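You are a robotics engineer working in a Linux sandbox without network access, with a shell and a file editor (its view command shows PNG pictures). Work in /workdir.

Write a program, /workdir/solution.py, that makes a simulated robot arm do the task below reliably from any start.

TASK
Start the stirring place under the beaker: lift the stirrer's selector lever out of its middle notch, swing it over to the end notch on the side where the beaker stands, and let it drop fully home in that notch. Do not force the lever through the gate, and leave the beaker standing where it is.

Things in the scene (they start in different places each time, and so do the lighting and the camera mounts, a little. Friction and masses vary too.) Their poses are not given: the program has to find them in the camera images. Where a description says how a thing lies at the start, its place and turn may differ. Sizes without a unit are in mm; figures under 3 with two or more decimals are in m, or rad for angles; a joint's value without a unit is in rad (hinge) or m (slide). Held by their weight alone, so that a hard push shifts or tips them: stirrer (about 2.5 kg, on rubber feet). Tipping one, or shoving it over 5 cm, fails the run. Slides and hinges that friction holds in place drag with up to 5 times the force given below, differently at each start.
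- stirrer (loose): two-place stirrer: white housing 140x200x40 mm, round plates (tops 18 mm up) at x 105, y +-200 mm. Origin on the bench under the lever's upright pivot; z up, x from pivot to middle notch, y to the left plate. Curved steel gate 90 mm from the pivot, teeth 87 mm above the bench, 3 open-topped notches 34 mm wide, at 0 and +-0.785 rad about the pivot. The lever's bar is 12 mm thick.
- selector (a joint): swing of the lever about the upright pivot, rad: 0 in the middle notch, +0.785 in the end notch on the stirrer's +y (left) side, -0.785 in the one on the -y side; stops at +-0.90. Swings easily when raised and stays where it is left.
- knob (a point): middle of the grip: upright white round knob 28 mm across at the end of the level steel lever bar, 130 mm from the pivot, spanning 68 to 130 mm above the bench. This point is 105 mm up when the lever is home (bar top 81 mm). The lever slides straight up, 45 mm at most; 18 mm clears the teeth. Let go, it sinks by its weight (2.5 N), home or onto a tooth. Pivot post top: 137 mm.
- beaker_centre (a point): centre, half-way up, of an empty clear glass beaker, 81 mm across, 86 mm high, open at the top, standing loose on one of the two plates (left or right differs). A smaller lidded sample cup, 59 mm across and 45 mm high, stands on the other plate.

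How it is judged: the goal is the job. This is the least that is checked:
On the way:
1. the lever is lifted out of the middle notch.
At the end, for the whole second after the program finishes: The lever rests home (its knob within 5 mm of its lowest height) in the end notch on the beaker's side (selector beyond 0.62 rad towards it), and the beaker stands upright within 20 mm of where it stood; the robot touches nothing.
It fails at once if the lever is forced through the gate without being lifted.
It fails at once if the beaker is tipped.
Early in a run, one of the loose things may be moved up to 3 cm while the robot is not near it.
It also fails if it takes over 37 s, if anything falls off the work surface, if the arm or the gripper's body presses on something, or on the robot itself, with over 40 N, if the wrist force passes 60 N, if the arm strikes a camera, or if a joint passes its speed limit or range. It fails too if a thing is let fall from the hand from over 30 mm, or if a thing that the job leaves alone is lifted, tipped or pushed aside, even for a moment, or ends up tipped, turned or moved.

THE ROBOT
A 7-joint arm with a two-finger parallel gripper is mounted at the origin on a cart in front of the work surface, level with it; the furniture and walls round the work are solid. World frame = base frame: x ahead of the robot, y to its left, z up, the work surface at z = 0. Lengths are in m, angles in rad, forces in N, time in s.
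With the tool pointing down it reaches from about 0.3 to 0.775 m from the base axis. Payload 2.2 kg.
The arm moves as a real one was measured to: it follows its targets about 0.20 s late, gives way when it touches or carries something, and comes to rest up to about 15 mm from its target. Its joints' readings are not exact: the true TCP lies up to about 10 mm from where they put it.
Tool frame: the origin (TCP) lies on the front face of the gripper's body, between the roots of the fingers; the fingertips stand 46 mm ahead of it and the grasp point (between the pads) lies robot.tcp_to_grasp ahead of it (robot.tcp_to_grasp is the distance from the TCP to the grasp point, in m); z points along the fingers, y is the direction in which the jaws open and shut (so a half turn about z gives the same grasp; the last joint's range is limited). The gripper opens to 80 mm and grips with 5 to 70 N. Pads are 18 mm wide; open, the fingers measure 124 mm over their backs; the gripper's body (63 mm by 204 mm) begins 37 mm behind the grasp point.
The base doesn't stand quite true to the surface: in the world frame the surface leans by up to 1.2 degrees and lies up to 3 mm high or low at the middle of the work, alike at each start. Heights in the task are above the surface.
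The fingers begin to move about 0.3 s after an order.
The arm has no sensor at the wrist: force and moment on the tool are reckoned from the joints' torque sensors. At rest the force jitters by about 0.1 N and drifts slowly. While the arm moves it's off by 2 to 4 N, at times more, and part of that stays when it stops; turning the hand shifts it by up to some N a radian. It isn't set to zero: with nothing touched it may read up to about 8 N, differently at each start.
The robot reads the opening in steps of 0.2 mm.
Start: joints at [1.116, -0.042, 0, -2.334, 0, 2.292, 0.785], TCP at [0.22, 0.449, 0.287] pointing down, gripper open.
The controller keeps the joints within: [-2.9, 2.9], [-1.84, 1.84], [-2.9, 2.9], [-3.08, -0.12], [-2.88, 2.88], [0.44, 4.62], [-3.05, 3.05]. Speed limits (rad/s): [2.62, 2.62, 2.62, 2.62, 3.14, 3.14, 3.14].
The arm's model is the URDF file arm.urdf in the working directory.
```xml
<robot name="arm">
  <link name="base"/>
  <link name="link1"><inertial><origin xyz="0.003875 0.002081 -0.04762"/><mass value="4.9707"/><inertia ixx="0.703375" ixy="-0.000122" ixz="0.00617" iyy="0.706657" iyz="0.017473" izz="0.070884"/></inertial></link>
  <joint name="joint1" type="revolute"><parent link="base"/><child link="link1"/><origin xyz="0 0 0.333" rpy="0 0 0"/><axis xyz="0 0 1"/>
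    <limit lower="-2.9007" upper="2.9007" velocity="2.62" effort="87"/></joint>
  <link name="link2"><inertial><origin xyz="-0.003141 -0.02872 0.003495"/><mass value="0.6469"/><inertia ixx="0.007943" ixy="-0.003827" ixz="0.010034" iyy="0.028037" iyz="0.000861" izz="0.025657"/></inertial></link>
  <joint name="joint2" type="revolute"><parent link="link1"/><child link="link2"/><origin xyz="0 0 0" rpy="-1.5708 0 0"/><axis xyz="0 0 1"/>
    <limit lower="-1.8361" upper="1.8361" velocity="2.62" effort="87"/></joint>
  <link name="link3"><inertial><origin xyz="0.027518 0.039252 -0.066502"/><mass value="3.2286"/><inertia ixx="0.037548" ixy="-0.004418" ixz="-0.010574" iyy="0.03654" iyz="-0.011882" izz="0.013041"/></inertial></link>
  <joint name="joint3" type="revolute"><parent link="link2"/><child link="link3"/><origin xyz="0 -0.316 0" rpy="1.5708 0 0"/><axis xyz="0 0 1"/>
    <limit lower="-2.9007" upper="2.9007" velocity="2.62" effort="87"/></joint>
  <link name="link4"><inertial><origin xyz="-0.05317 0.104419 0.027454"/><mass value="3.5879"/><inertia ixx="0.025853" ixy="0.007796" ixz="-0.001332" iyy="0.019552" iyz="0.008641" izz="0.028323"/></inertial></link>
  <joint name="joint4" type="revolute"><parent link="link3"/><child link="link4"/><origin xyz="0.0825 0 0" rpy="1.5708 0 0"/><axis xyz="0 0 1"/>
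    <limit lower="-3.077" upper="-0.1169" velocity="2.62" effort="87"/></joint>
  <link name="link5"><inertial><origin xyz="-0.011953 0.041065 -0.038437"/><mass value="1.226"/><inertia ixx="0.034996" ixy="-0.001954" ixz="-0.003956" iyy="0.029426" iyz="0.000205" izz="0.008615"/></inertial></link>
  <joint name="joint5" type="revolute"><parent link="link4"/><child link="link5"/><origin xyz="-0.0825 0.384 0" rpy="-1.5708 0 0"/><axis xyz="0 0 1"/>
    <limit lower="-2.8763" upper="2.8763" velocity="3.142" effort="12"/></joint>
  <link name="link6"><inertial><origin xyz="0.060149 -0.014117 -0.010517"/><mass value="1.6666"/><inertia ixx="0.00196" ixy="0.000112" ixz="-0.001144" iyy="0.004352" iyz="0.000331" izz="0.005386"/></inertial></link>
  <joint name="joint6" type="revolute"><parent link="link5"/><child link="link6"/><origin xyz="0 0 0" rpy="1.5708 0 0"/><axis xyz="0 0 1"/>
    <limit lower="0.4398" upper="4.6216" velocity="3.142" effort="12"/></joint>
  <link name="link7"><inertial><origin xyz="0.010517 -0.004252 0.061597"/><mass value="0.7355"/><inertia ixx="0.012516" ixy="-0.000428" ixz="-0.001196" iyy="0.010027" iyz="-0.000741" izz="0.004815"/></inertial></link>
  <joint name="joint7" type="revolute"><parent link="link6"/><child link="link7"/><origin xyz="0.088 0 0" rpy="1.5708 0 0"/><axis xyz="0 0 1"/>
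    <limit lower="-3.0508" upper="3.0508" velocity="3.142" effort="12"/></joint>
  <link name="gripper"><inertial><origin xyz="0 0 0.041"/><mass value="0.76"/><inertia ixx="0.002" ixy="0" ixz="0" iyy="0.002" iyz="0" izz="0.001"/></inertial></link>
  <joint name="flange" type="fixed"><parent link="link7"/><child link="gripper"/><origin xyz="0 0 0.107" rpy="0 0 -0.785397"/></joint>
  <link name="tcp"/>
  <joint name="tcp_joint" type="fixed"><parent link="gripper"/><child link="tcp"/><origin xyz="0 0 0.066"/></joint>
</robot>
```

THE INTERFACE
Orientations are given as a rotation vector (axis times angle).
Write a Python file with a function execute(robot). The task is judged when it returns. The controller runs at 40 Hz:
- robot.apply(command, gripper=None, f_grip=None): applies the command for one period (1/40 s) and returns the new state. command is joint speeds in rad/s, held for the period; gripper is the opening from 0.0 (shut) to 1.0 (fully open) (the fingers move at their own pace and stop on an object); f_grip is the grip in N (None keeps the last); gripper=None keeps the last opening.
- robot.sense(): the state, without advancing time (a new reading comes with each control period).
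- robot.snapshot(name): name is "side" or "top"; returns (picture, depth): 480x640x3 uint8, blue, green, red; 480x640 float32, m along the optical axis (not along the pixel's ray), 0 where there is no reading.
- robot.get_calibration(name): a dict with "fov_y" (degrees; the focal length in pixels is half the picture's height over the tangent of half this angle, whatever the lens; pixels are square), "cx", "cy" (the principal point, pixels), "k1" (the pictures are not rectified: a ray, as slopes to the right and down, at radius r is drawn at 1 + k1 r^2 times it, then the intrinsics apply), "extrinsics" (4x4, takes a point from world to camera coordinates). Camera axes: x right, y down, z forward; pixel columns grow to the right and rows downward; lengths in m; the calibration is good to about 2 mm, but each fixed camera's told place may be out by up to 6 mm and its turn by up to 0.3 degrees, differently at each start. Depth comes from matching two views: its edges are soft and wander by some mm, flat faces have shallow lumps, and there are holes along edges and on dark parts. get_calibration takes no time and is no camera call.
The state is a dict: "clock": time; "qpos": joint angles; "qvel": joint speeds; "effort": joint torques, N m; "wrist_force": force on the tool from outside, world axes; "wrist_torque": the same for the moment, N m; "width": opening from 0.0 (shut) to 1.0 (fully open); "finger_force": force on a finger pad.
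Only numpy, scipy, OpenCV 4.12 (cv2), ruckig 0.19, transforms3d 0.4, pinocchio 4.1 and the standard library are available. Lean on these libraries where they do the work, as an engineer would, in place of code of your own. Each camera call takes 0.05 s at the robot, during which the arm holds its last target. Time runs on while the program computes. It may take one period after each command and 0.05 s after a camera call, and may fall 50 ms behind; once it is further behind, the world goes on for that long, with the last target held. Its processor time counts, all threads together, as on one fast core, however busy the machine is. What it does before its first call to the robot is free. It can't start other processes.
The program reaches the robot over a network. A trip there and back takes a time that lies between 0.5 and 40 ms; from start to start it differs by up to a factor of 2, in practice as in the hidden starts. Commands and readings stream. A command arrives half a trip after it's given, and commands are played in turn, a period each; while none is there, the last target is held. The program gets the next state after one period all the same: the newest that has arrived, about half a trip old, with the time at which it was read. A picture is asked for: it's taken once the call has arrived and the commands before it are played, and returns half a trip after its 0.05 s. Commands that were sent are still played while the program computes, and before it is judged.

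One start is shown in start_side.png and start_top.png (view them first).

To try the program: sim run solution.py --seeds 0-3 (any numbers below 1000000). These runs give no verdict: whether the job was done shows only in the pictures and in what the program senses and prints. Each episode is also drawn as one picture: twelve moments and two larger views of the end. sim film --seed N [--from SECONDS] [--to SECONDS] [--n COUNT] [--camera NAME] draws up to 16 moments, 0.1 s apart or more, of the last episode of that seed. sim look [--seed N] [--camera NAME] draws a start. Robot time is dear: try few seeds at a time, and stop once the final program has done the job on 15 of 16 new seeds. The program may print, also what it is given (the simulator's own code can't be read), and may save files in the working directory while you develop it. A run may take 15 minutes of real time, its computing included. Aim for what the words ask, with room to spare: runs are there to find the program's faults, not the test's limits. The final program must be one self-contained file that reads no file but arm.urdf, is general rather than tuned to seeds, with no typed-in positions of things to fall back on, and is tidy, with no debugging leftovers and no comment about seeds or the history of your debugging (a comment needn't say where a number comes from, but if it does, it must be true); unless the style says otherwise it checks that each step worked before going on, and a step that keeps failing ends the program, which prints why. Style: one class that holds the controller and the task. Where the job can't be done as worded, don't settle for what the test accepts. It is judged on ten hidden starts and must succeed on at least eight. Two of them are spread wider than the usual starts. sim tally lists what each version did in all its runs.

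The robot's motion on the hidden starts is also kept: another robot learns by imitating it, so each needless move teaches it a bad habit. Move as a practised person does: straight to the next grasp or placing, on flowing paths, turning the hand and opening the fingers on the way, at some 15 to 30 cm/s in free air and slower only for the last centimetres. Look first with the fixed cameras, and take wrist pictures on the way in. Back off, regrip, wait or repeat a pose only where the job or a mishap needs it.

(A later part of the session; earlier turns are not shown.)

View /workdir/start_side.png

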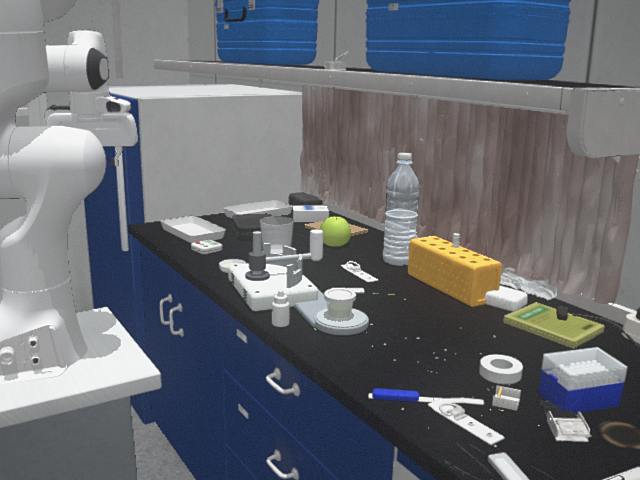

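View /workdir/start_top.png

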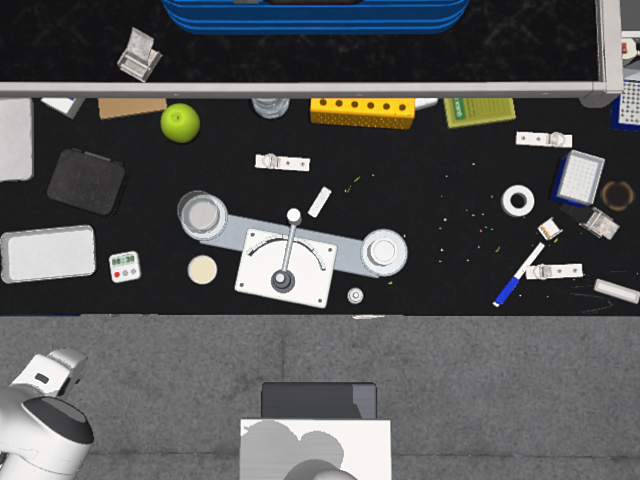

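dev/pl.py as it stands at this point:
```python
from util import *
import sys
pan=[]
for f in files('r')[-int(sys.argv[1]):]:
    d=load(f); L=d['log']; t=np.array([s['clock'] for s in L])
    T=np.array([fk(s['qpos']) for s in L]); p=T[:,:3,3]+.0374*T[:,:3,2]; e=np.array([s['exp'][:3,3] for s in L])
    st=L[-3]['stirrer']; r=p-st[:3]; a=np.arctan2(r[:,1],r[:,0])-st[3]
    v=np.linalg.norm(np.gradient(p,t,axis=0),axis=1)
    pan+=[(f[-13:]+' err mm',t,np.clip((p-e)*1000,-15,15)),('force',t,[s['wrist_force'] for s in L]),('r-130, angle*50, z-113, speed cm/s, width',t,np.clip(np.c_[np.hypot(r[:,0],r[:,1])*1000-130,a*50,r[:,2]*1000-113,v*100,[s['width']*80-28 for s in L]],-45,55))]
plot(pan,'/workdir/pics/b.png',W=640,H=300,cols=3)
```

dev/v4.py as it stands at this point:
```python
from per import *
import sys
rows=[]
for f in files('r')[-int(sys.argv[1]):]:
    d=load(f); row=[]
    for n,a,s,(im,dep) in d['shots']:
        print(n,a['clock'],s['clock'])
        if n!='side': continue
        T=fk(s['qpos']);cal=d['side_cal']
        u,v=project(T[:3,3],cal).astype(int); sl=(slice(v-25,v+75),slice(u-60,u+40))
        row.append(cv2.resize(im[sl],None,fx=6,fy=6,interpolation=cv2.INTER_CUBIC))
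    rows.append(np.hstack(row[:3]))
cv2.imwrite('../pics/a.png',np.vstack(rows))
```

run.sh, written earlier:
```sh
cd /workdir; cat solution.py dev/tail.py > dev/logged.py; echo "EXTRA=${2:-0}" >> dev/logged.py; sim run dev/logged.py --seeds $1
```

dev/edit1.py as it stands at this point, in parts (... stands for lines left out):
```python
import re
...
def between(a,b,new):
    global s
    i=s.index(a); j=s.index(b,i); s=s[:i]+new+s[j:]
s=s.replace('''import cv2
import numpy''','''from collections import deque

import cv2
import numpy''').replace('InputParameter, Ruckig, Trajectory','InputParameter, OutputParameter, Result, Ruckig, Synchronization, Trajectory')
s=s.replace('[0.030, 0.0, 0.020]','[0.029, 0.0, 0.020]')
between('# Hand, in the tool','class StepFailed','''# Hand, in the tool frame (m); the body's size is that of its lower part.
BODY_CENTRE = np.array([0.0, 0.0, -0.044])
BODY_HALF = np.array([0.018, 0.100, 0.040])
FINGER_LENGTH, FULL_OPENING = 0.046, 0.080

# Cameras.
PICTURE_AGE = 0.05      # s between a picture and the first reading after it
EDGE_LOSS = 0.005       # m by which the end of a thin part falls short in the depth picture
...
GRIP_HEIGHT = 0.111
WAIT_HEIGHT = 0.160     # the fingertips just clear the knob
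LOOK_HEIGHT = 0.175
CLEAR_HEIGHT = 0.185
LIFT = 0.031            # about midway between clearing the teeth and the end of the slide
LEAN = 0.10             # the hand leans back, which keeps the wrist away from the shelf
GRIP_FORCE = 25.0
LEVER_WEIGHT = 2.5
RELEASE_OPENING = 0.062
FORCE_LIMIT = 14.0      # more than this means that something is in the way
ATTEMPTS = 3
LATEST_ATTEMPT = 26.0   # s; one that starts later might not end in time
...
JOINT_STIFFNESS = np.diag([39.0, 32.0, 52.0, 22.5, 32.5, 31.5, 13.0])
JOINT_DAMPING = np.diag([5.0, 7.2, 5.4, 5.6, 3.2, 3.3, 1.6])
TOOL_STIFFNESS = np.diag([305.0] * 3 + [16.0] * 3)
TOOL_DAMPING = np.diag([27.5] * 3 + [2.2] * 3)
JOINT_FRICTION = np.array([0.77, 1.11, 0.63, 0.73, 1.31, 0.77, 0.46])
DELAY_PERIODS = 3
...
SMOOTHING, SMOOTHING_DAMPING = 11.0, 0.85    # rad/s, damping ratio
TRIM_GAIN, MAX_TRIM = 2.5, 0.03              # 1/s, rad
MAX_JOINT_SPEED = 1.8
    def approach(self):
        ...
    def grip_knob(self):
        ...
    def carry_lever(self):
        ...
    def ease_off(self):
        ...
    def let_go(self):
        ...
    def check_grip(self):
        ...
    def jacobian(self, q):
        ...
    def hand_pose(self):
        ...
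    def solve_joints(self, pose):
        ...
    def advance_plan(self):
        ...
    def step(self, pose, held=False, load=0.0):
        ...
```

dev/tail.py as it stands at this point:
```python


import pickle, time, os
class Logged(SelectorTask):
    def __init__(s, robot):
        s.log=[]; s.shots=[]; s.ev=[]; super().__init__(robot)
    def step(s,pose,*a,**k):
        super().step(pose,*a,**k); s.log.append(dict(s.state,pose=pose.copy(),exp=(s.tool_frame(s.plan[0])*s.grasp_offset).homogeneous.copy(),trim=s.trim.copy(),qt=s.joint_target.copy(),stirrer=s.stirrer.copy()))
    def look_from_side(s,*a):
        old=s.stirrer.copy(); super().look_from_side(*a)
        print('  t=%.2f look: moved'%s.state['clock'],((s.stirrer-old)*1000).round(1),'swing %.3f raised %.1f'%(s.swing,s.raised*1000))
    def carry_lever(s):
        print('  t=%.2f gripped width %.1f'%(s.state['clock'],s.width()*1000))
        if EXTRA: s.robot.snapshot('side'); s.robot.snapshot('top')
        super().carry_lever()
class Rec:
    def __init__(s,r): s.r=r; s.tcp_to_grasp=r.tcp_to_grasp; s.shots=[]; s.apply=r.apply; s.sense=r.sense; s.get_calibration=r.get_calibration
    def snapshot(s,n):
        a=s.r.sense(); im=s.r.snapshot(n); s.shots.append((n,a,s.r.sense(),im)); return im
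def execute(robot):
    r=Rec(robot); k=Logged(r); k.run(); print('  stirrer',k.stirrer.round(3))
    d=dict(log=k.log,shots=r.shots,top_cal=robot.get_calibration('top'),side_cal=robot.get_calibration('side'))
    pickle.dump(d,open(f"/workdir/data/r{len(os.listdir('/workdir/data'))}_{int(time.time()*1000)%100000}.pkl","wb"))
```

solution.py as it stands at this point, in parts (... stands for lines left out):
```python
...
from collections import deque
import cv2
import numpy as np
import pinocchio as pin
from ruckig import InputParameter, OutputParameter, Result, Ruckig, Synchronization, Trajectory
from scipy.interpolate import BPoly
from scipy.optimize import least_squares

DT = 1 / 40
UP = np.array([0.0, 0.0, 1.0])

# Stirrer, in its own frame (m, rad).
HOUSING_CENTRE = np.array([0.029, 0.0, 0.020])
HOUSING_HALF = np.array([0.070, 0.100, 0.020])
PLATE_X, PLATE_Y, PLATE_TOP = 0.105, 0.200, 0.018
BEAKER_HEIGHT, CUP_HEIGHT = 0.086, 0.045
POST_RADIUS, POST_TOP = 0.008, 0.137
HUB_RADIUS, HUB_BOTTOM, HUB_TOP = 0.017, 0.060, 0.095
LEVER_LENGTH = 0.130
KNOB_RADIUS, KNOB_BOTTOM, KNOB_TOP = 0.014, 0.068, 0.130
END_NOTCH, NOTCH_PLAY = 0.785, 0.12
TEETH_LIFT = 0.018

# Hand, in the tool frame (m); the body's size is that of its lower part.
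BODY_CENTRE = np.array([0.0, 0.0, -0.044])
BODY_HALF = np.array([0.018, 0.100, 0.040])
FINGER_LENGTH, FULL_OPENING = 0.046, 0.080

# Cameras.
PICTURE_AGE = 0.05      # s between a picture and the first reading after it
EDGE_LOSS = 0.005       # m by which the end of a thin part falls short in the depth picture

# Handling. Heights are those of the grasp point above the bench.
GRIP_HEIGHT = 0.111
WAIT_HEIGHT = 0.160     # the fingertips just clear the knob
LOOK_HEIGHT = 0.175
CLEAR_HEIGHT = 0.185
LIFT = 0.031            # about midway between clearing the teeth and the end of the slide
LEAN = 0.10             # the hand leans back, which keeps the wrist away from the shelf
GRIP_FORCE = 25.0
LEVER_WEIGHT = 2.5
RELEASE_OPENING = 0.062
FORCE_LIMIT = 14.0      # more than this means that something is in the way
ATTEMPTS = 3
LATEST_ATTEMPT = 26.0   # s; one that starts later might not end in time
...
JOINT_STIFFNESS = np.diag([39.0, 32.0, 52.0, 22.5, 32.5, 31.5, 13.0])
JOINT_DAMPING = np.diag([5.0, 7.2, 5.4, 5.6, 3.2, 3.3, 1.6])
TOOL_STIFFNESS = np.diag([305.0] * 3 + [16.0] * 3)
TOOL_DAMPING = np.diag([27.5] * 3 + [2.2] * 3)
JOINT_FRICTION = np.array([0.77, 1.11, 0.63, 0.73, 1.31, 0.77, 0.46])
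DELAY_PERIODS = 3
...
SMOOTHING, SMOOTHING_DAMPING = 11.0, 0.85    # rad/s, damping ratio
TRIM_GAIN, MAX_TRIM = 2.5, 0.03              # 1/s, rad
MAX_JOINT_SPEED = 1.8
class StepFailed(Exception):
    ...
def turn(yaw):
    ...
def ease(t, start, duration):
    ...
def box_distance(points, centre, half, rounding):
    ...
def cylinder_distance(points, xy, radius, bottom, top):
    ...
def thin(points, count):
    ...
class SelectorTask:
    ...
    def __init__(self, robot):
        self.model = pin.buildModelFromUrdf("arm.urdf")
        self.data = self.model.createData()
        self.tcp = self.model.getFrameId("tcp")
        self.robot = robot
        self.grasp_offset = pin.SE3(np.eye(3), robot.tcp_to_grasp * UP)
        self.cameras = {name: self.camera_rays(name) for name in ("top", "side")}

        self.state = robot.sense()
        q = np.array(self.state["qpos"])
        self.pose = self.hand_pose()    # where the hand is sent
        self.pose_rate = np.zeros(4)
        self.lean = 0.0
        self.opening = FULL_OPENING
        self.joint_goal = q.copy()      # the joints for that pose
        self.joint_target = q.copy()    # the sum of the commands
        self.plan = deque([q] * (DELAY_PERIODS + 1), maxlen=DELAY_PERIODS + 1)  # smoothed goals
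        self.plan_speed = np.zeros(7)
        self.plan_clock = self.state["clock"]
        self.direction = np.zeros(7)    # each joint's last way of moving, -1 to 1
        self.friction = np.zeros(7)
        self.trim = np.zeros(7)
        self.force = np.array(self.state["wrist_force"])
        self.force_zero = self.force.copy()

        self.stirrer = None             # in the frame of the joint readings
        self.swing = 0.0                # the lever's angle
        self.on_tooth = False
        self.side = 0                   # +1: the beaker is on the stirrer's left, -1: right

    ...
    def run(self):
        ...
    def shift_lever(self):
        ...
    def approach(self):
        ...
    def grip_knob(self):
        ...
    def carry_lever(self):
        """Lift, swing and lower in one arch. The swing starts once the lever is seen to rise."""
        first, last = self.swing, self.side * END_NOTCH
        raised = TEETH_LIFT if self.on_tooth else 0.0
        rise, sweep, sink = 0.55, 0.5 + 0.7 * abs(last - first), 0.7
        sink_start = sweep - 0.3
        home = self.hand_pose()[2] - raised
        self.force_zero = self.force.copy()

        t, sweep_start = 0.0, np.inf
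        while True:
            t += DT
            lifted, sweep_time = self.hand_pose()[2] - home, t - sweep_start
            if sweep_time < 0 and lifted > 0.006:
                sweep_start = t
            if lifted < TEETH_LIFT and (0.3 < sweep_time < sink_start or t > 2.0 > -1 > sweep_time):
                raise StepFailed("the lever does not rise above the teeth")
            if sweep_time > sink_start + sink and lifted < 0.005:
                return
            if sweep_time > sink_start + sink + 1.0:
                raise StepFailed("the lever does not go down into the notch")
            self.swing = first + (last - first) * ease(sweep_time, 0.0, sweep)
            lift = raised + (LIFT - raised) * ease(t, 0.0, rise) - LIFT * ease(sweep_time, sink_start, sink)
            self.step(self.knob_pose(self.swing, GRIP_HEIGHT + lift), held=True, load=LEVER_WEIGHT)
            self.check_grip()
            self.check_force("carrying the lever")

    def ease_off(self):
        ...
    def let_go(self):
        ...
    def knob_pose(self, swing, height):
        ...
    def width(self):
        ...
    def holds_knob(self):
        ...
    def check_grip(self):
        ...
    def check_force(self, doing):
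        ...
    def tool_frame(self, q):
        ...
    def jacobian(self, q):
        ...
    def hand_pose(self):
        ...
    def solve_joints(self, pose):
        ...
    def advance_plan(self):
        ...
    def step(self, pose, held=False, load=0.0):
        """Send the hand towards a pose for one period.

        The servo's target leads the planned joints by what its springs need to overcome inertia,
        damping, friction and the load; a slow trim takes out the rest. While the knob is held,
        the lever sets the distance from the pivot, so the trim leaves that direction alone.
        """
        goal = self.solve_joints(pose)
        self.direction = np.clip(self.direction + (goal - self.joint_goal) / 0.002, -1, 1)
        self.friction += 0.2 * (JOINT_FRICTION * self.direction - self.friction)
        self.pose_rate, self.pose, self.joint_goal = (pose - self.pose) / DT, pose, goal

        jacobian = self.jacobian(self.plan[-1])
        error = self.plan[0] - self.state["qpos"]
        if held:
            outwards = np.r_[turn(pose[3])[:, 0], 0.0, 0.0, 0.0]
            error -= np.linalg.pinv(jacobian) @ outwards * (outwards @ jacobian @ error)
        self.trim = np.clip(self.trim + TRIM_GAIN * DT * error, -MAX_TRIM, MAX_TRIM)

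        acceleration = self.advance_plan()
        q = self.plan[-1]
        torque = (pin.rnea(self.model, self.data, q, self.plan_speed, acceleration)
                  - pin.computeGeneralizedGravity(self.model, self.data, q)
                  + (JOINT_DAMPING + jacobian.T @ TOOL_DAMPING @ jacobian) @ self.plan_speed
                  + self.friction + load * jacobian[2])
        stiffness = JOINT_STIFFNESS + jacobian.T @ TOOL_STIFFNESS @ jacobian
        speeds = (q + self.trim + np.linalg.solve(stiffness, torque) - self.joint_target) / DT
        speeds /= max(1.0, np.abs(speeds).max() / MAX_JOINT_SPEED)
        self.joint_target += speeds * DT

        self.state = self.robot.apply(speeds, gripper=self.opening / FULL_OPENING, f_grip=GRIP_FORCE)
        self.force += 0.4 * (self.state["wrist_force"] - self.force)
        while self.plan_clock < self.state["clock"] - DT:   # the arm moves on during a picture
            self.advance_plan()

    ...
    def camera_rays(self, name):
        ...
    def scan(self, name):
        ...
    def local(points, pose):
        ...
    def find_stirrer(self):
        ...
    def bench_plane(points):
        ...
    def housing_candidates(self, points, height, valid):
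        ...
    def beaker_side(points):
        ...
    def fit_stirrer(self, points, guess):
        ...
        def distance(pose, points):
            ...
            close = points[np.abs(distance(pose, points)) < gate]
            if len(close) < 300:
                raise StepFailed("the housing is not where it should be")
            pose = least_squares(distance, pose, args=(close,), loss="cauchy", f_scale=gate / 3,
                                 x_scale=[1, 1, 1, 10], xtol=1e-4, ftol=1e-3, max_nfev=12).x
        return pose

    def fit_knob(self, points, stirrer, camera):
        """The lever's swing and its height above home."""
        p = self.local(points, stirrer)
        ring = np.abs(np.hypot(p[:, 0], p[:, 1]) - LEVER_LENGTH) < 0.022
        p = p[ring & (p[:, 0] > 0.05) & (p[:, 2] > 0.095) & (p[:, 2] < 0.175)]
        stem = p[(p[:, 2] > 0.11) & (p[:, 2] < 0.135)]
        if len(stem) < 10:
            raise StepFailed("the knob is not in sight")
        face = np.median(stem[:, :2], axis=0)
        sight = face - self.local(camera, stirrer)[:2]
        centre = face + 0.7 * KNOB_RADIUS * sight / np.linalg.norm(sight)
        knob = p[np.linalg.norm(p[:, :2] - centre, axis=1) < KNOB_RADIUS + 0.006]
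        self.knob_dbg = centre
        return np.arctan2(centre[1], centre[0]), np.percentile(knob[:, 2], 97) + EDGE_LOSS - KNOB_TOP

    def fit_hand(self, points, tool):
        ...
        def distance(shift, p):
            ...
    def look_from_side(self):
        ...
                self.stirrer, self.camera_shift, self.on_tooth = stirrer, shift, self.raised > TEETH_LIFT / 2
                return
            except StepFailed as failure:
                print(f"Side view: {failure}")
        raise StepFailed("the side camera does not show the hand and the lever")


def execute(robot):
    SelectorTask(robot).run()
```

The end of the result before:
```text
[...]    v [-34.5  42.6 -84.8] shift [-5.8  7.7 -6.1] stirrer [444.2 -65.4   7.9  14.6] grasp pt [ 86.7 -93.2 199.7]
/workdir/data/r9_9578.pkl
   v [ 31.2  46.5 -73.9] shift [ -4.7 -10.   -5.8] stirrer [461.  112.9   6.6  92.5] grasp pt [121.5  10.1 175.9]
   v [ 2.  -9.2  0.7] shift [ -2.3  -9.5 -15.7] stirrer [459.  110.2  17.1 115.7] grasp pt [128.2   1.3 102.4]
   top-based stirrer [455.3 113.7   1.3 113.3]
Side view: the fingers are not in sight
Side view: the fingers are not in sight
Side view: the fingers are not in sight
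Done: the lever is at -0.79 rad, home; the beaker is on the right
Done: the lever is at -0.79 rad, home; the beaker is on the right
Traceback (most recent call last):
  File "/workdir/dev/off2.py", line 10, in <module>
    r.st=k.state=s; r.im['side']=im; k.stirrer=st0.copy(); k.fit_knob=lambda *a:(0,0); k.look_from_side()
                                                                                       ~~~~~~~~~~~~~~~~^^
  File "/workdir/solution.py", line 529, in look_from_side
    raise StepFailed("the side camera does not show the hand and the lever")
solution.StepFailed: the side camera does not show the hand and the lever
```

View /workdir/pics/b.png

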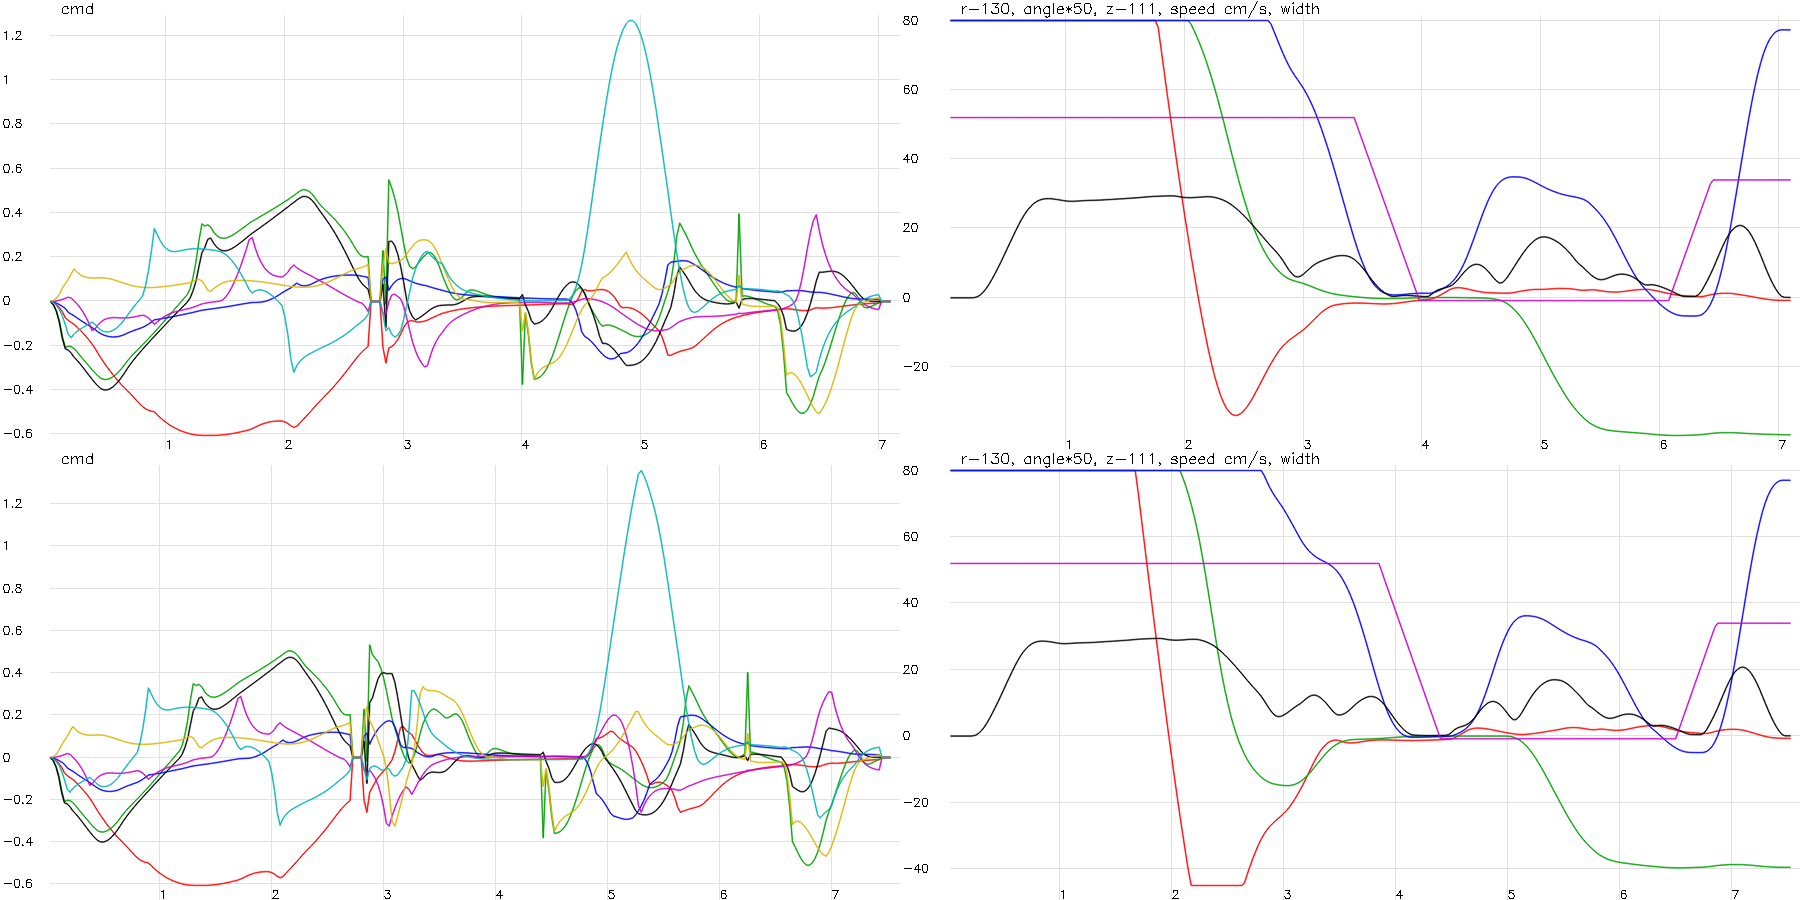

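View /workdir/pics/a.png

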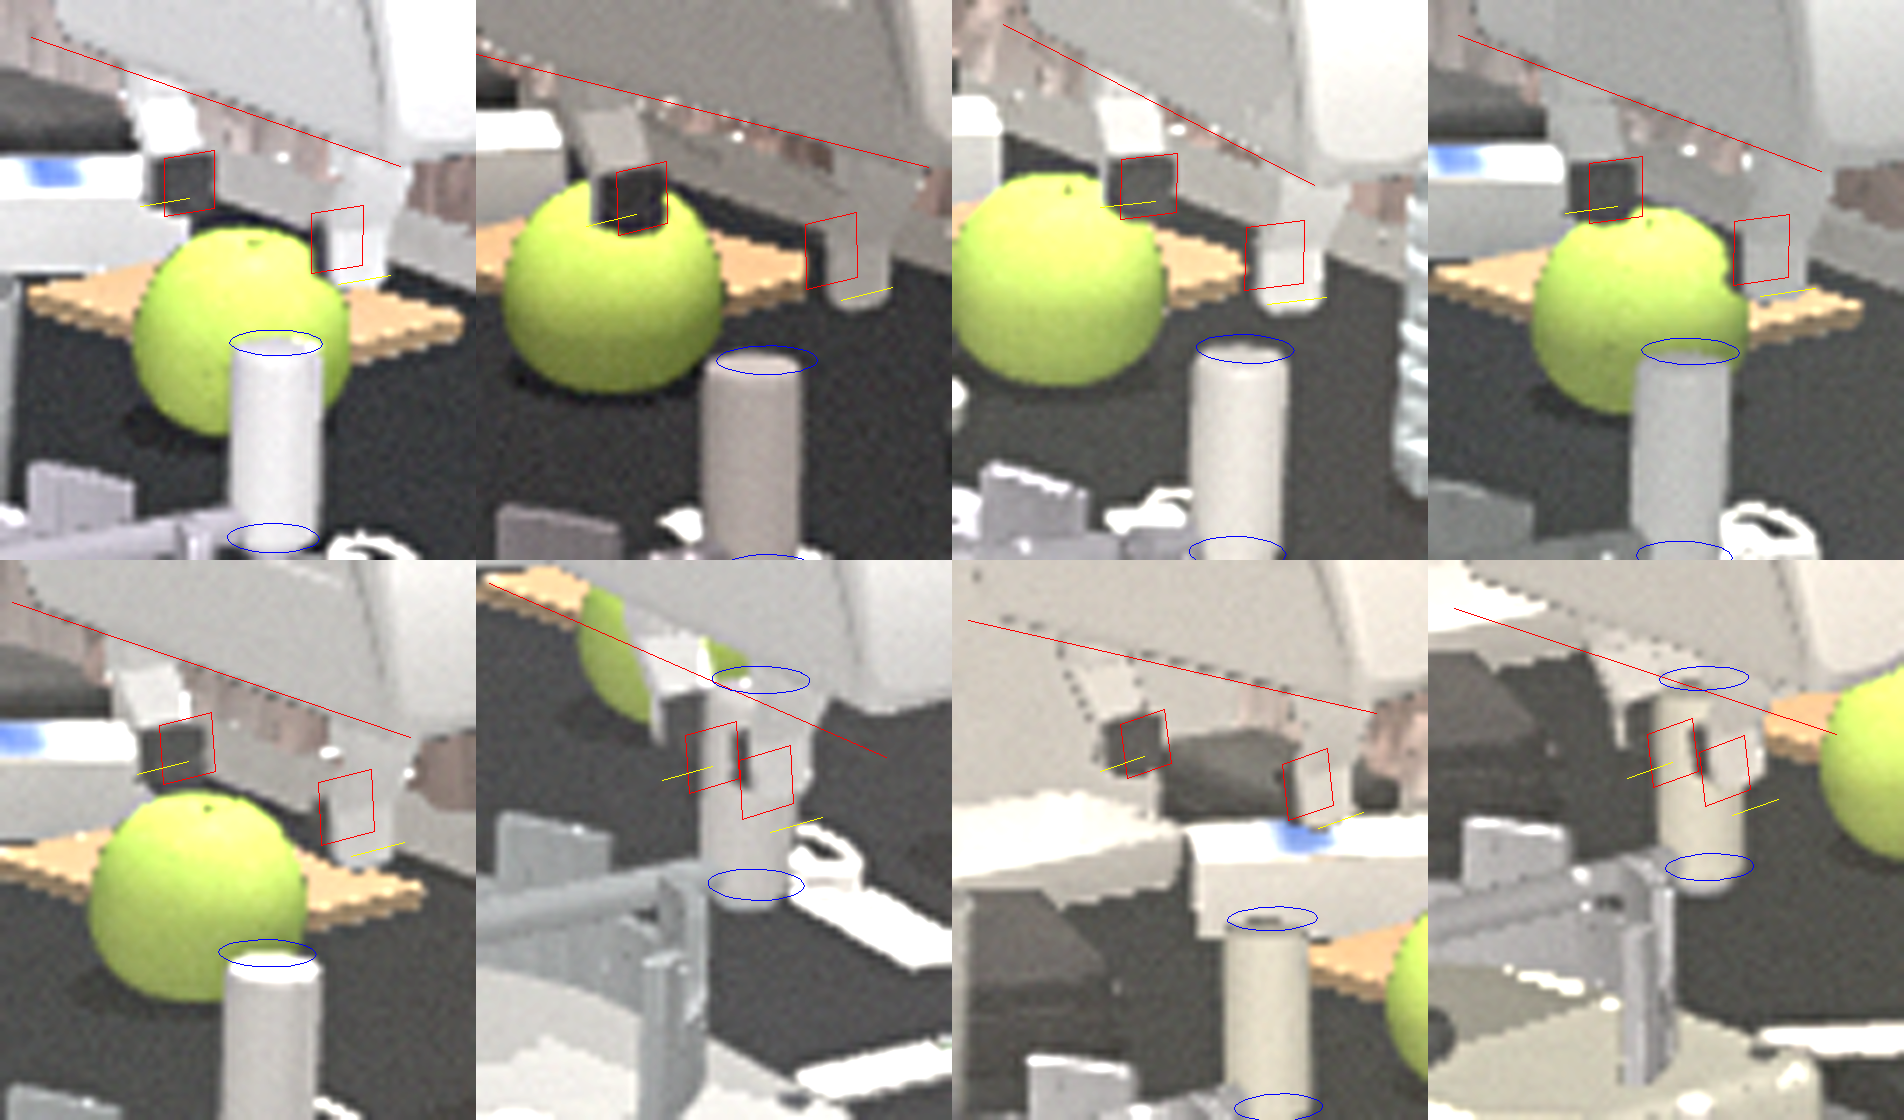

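```bash
cd /workdir; cat > dev/edit2.py <<'E'
s=open('solution.py').read()
def between(a,b,new):
    global s
    i=s.index(a); j=s.index(b,i); s=s[:i]+new+s[j:]
def rep(a,b):
    global s
    assert a in s,a
    s=s.replace(a,b)
rep('[0.029, 0.0, 0.020]','[0.030, 0.0, 0.020]')
rep('''        self.friction += 0.2 * (JOINT_FRICTION * self.direction - self.friction)
''','')
rep('''        error = self.plan[0] -''','''        self.drag += 0.2 * (JOINT_FRICTION * self.direction + load * jacobian[2] - self.drag)
        error = self.plan[0] -''')
rep('+ self.friction + load * jacobian[2])','+ self.drag)')
rep('self.friction = np.zeros(7)','self.drag = np.zeros(7)         # torque for friction and load')
rep('''        self.swing = 0.0   ''','''        self.camera_shift = None        # from that frame to the side camera's
        self.swing = 0.0   ''')
between('            if sweep_time < 0 and lifted','            if sweep_time > sink_start + sink and','''            if sweep_time < 0 and lifted > 0.006:
                sweep_start = t
            elif sweep_time < 0 and t > rise + 1.0:
                raise StepFailed("the lever does not rise")
            if 0.3 < sweep_time < sink_start and lifted < TEETH_LIFT:
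                raise StepFailed("the lever is not above the teeth")
''')
between('    def fit_knob','def execute','''    def fit_knob(self, points, stirrer):
        """The lever's swing and its height above home."""
        p = self.local(points, stirrer)
        ring = np.abs(np.hypot(p[:, 0], p[:, 1]) - LEVER_LENGTH) < 0.022
        p = p[ring & (p[:, 0] > 0.05) & (p[:, 2] > 0.108) & (p[:, 2] < KNOB_TOP + TEETH_LIFT + 0.012)]
        stem = p[p[:, 2] < KNOB_TOP]
        if len(stem) < 8:
            raise StepFailed("the knob is not in sight")
        face = np.median(stem[:, :2], axis=0)
        sight = face - self.local(self.cameras["side"][0], stirrer)[:2]
        centre = face + 0.7 * KNOB_RADIUS * sight / np.linalg.norm(sight)
        knob = p[np.linalg.norm(p[:, :2] - centre, axis=1) < KNOB_RADIUS + 0.006]
        if len(knob) < 8:
            raise StepFailed("the knob is not in sight")
        return np.arctan2(centre[1], centre[0]), np.percentile(knob[:, 2], 97) + EDGE_LOSS - KNOB_TOP

    def fit_hand(self, points, tool):
        """How far the open hand is seen from where the joint readings put it."""
        p = (points - tool.translation) @ tool.rotation
        p = p[(np.abs(p[:, :2]) < BODY_HALF[:2] + 0.025).all(axis=1) & (p[:, 2] > -0.045) & (p[:, 2] < 0.062)]
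        if len(p) < 200:
            raise StepFailed("the hand is not in sight")
        tips = p[(np.abs(p[:, 0]) < 0.025) & (np.abs(p[:, 1]) < 0.075) & (p[:, 2] > 0.015), 2]
        along = np.percentile(tips, 95) + EDGE_LOSS - FINGER_LENGTH if len(tips) >= 15 else 0.0
        along = np.clip(along, -0.012, 0.012)

        def distance(across):
            at = p - np.r_[across, along]
            thickness = np.interp(at[:, 2], [0.0, FINGER_LENGTH], FINGER_THICKNESS)
            finger = np.c_[at[:, 0], np.abs(at[:, 1]) - (FULL_OPENING + thickness) / 2, at[:, 2] - FINGER_LENGTH / 2]
            half = np.c_[np.full(len(at), FINGER_WIDTH), thickness, np.full(len(at), FINGER_LENGTH)] / 2
            return np.minimum(box_distance(at, BODY_CENTRE, BODY_HALF, 0.008), box_distance(finger, 0.0, half, 0.002))

        across = least_squares(distance, np.zeros(2), loss="cauchy", f_scale=0.003, x_scale=0.01,
                               ftol=1e-3, max_nfev=15).x
        if np.linalg.norm(across) > 0.03:
            raise StepFailed("the hand is not seen where it should be")
        return tool.rotation @ np.r_[across, along]

    def look_from_side(self):
        """Place the stirrer and its lever relative to the hand, which the first picture also shows."""
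        for _ in range(ATTEMPTS):
            points, _, sharp = self.scan("side")
            state = self.robot.sense()
            points = points[sharp & (np.abs(points[..., 0] - self.stirrer[0]) < 0.25)
                            & (np.abs(points[..., 1] - self.stirrer[1]) < 0.3)]
            try:
                if self.camera_shift is None:
                    tool = self.tool_frame(state["qpos"] - PICTURE_AGE * state["qvel"])
                    self.camera_shift = self.fit_hand(points, tool)
                points = points - self.camera_shift
                stirrer = self.fit_stirrer(points, self.stirrer)
                self.swing, raised = self.fit_knob(points, stirrer)
                self.stirrer, self.on_tooth = stirrer, raised > TEETH_LIFT / 2
                return
            except StepFailed as failure:
                print(f"Side view: {failure}")
        raise StepFailed("the side camera does not show the hand and the lever")


''')
rep('FINGER_LENGTH, FULL_OPENING = 0.046, 0.080','FINGER_LENGTH, FINGER_WIDTH, FULL_OPENING = 0.046, 0.020, 0.080\nFINGER_THICKNESS = (0.022, 0.009)    # at the root and at the tip')
open('solution.py','w').write(s)
E
python dev/edit2.py
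sed -i "s/    def carry_lever(s):/    def fit_knob(s,*a):\n        r=super().fit_knob(*a); s.raised=r[1]; return r\n    def carry_lever(s):/" dev/tail.py
sed -i "s/z-113/z-111/; s/1000-113/1000-111/; s/-45,55/-45,70/" dev/pl.py
bash dev/run.sh 10-13 1; python dev/pl.py 4; cd dev; python v4.py 4 >/dev/null
```

View /workdir/pics/b.png

View /workdir/pics/a.png

```text
seed 10: ran (9.05 s, 0.18 s of it while the program computed)
  peaks (forces smoothed over 0.04 s; joint_speed as a share of its limit): {'wrist_N': 4.96, 'joint_speed': 0.37}
  printed:
      t=3.14 look: moved [ 3.7 -2.5  9.  10.8] swing 0.004 raised -2.1
      t=4.40 gripped width 27.2
      t=7.69 look: moved [ -0.1   0.4   0.4 -17.8] swing -0.789 raised 1.3
    Done: the lever is at -0.79 rad, home; the beaker is on the right
      stirrer [ 0.453 -0.115  0.007 -0.157]
seed 11: ran (8.8 s, 0.18 s of it while the program computed)
  peaks (forces smoothed over 0.04 s; joint_speed as a share of its limit): {'wrist_N': 4.22, 'joint_speed': 0.37}
  printed:
      t=2.74 look: moved [10.3 -2.4  8.3  0.4] swing -0.039 raised 1.7
      t=4.10 gripped width 27.2
      t=7.44 look: moved [ 0.3 -1.   0.2 20.2] swing 0.785 raised -0.8
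    Done: the lever is at +0.78 rad, home; the beaker is on the left
      stirrer [ 0.496  0.056  0.005 -0.128]
seed 12: ran (8.77 s, 0.17 s of it while the program computed)
  peaks (forces smoothed over 0.04 s; joint_speed as a share of its limit): {'wrist_N': 3.5, 'joint_speed': 0.39}
  printed:
      t=2.51 look: moved [  1.4  -6.3   4.  -20.4] swing -0.061 raised -3.8
      t=4.09 gripped width 27.2
      t=7.41 look: moved [ 1.2 -0.8 -0.5 13.8] swing 0.788 raised -4.7
    Done: the lever is at +0.79 rad, home; the beaker is on the left
      stirrer [0.443 0.08  0.006 0.002]
seed 13: ran (8.65 s, 0.18 s of it while the program computed)
  peaks (forces smoothed over 0.04 s; joint_speed as a share of its limit): {'wrist_N': 4.22, 'joint_speed': 0.38}
  printed:
      t=2.68 look: moved [-0.3 -4.3 -1.7 -1. ] swing -0.025 raised 0.0
      t=4.02 gripped width 27.4
      t=7.30 look: moved [  1.2  -0.4   0.6 -10.1] swing 0.788 raised 1.8
    Done: the lever is at +0.79 rad, home; the beaker is on the left
      stirrer [ 0.452  0.045  0.002 -0.185]
seed 10 drawn, picture: /workdir/pics/film_14_10.png
seed 11 drawn, picture: /workdir/pics/film_14_11.png
seed 12 drawn, picture: /workdir/pics/film_14_12.png
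seed 13 drawn, picture: /workdir/pics/film_14_13.png
4 run
```

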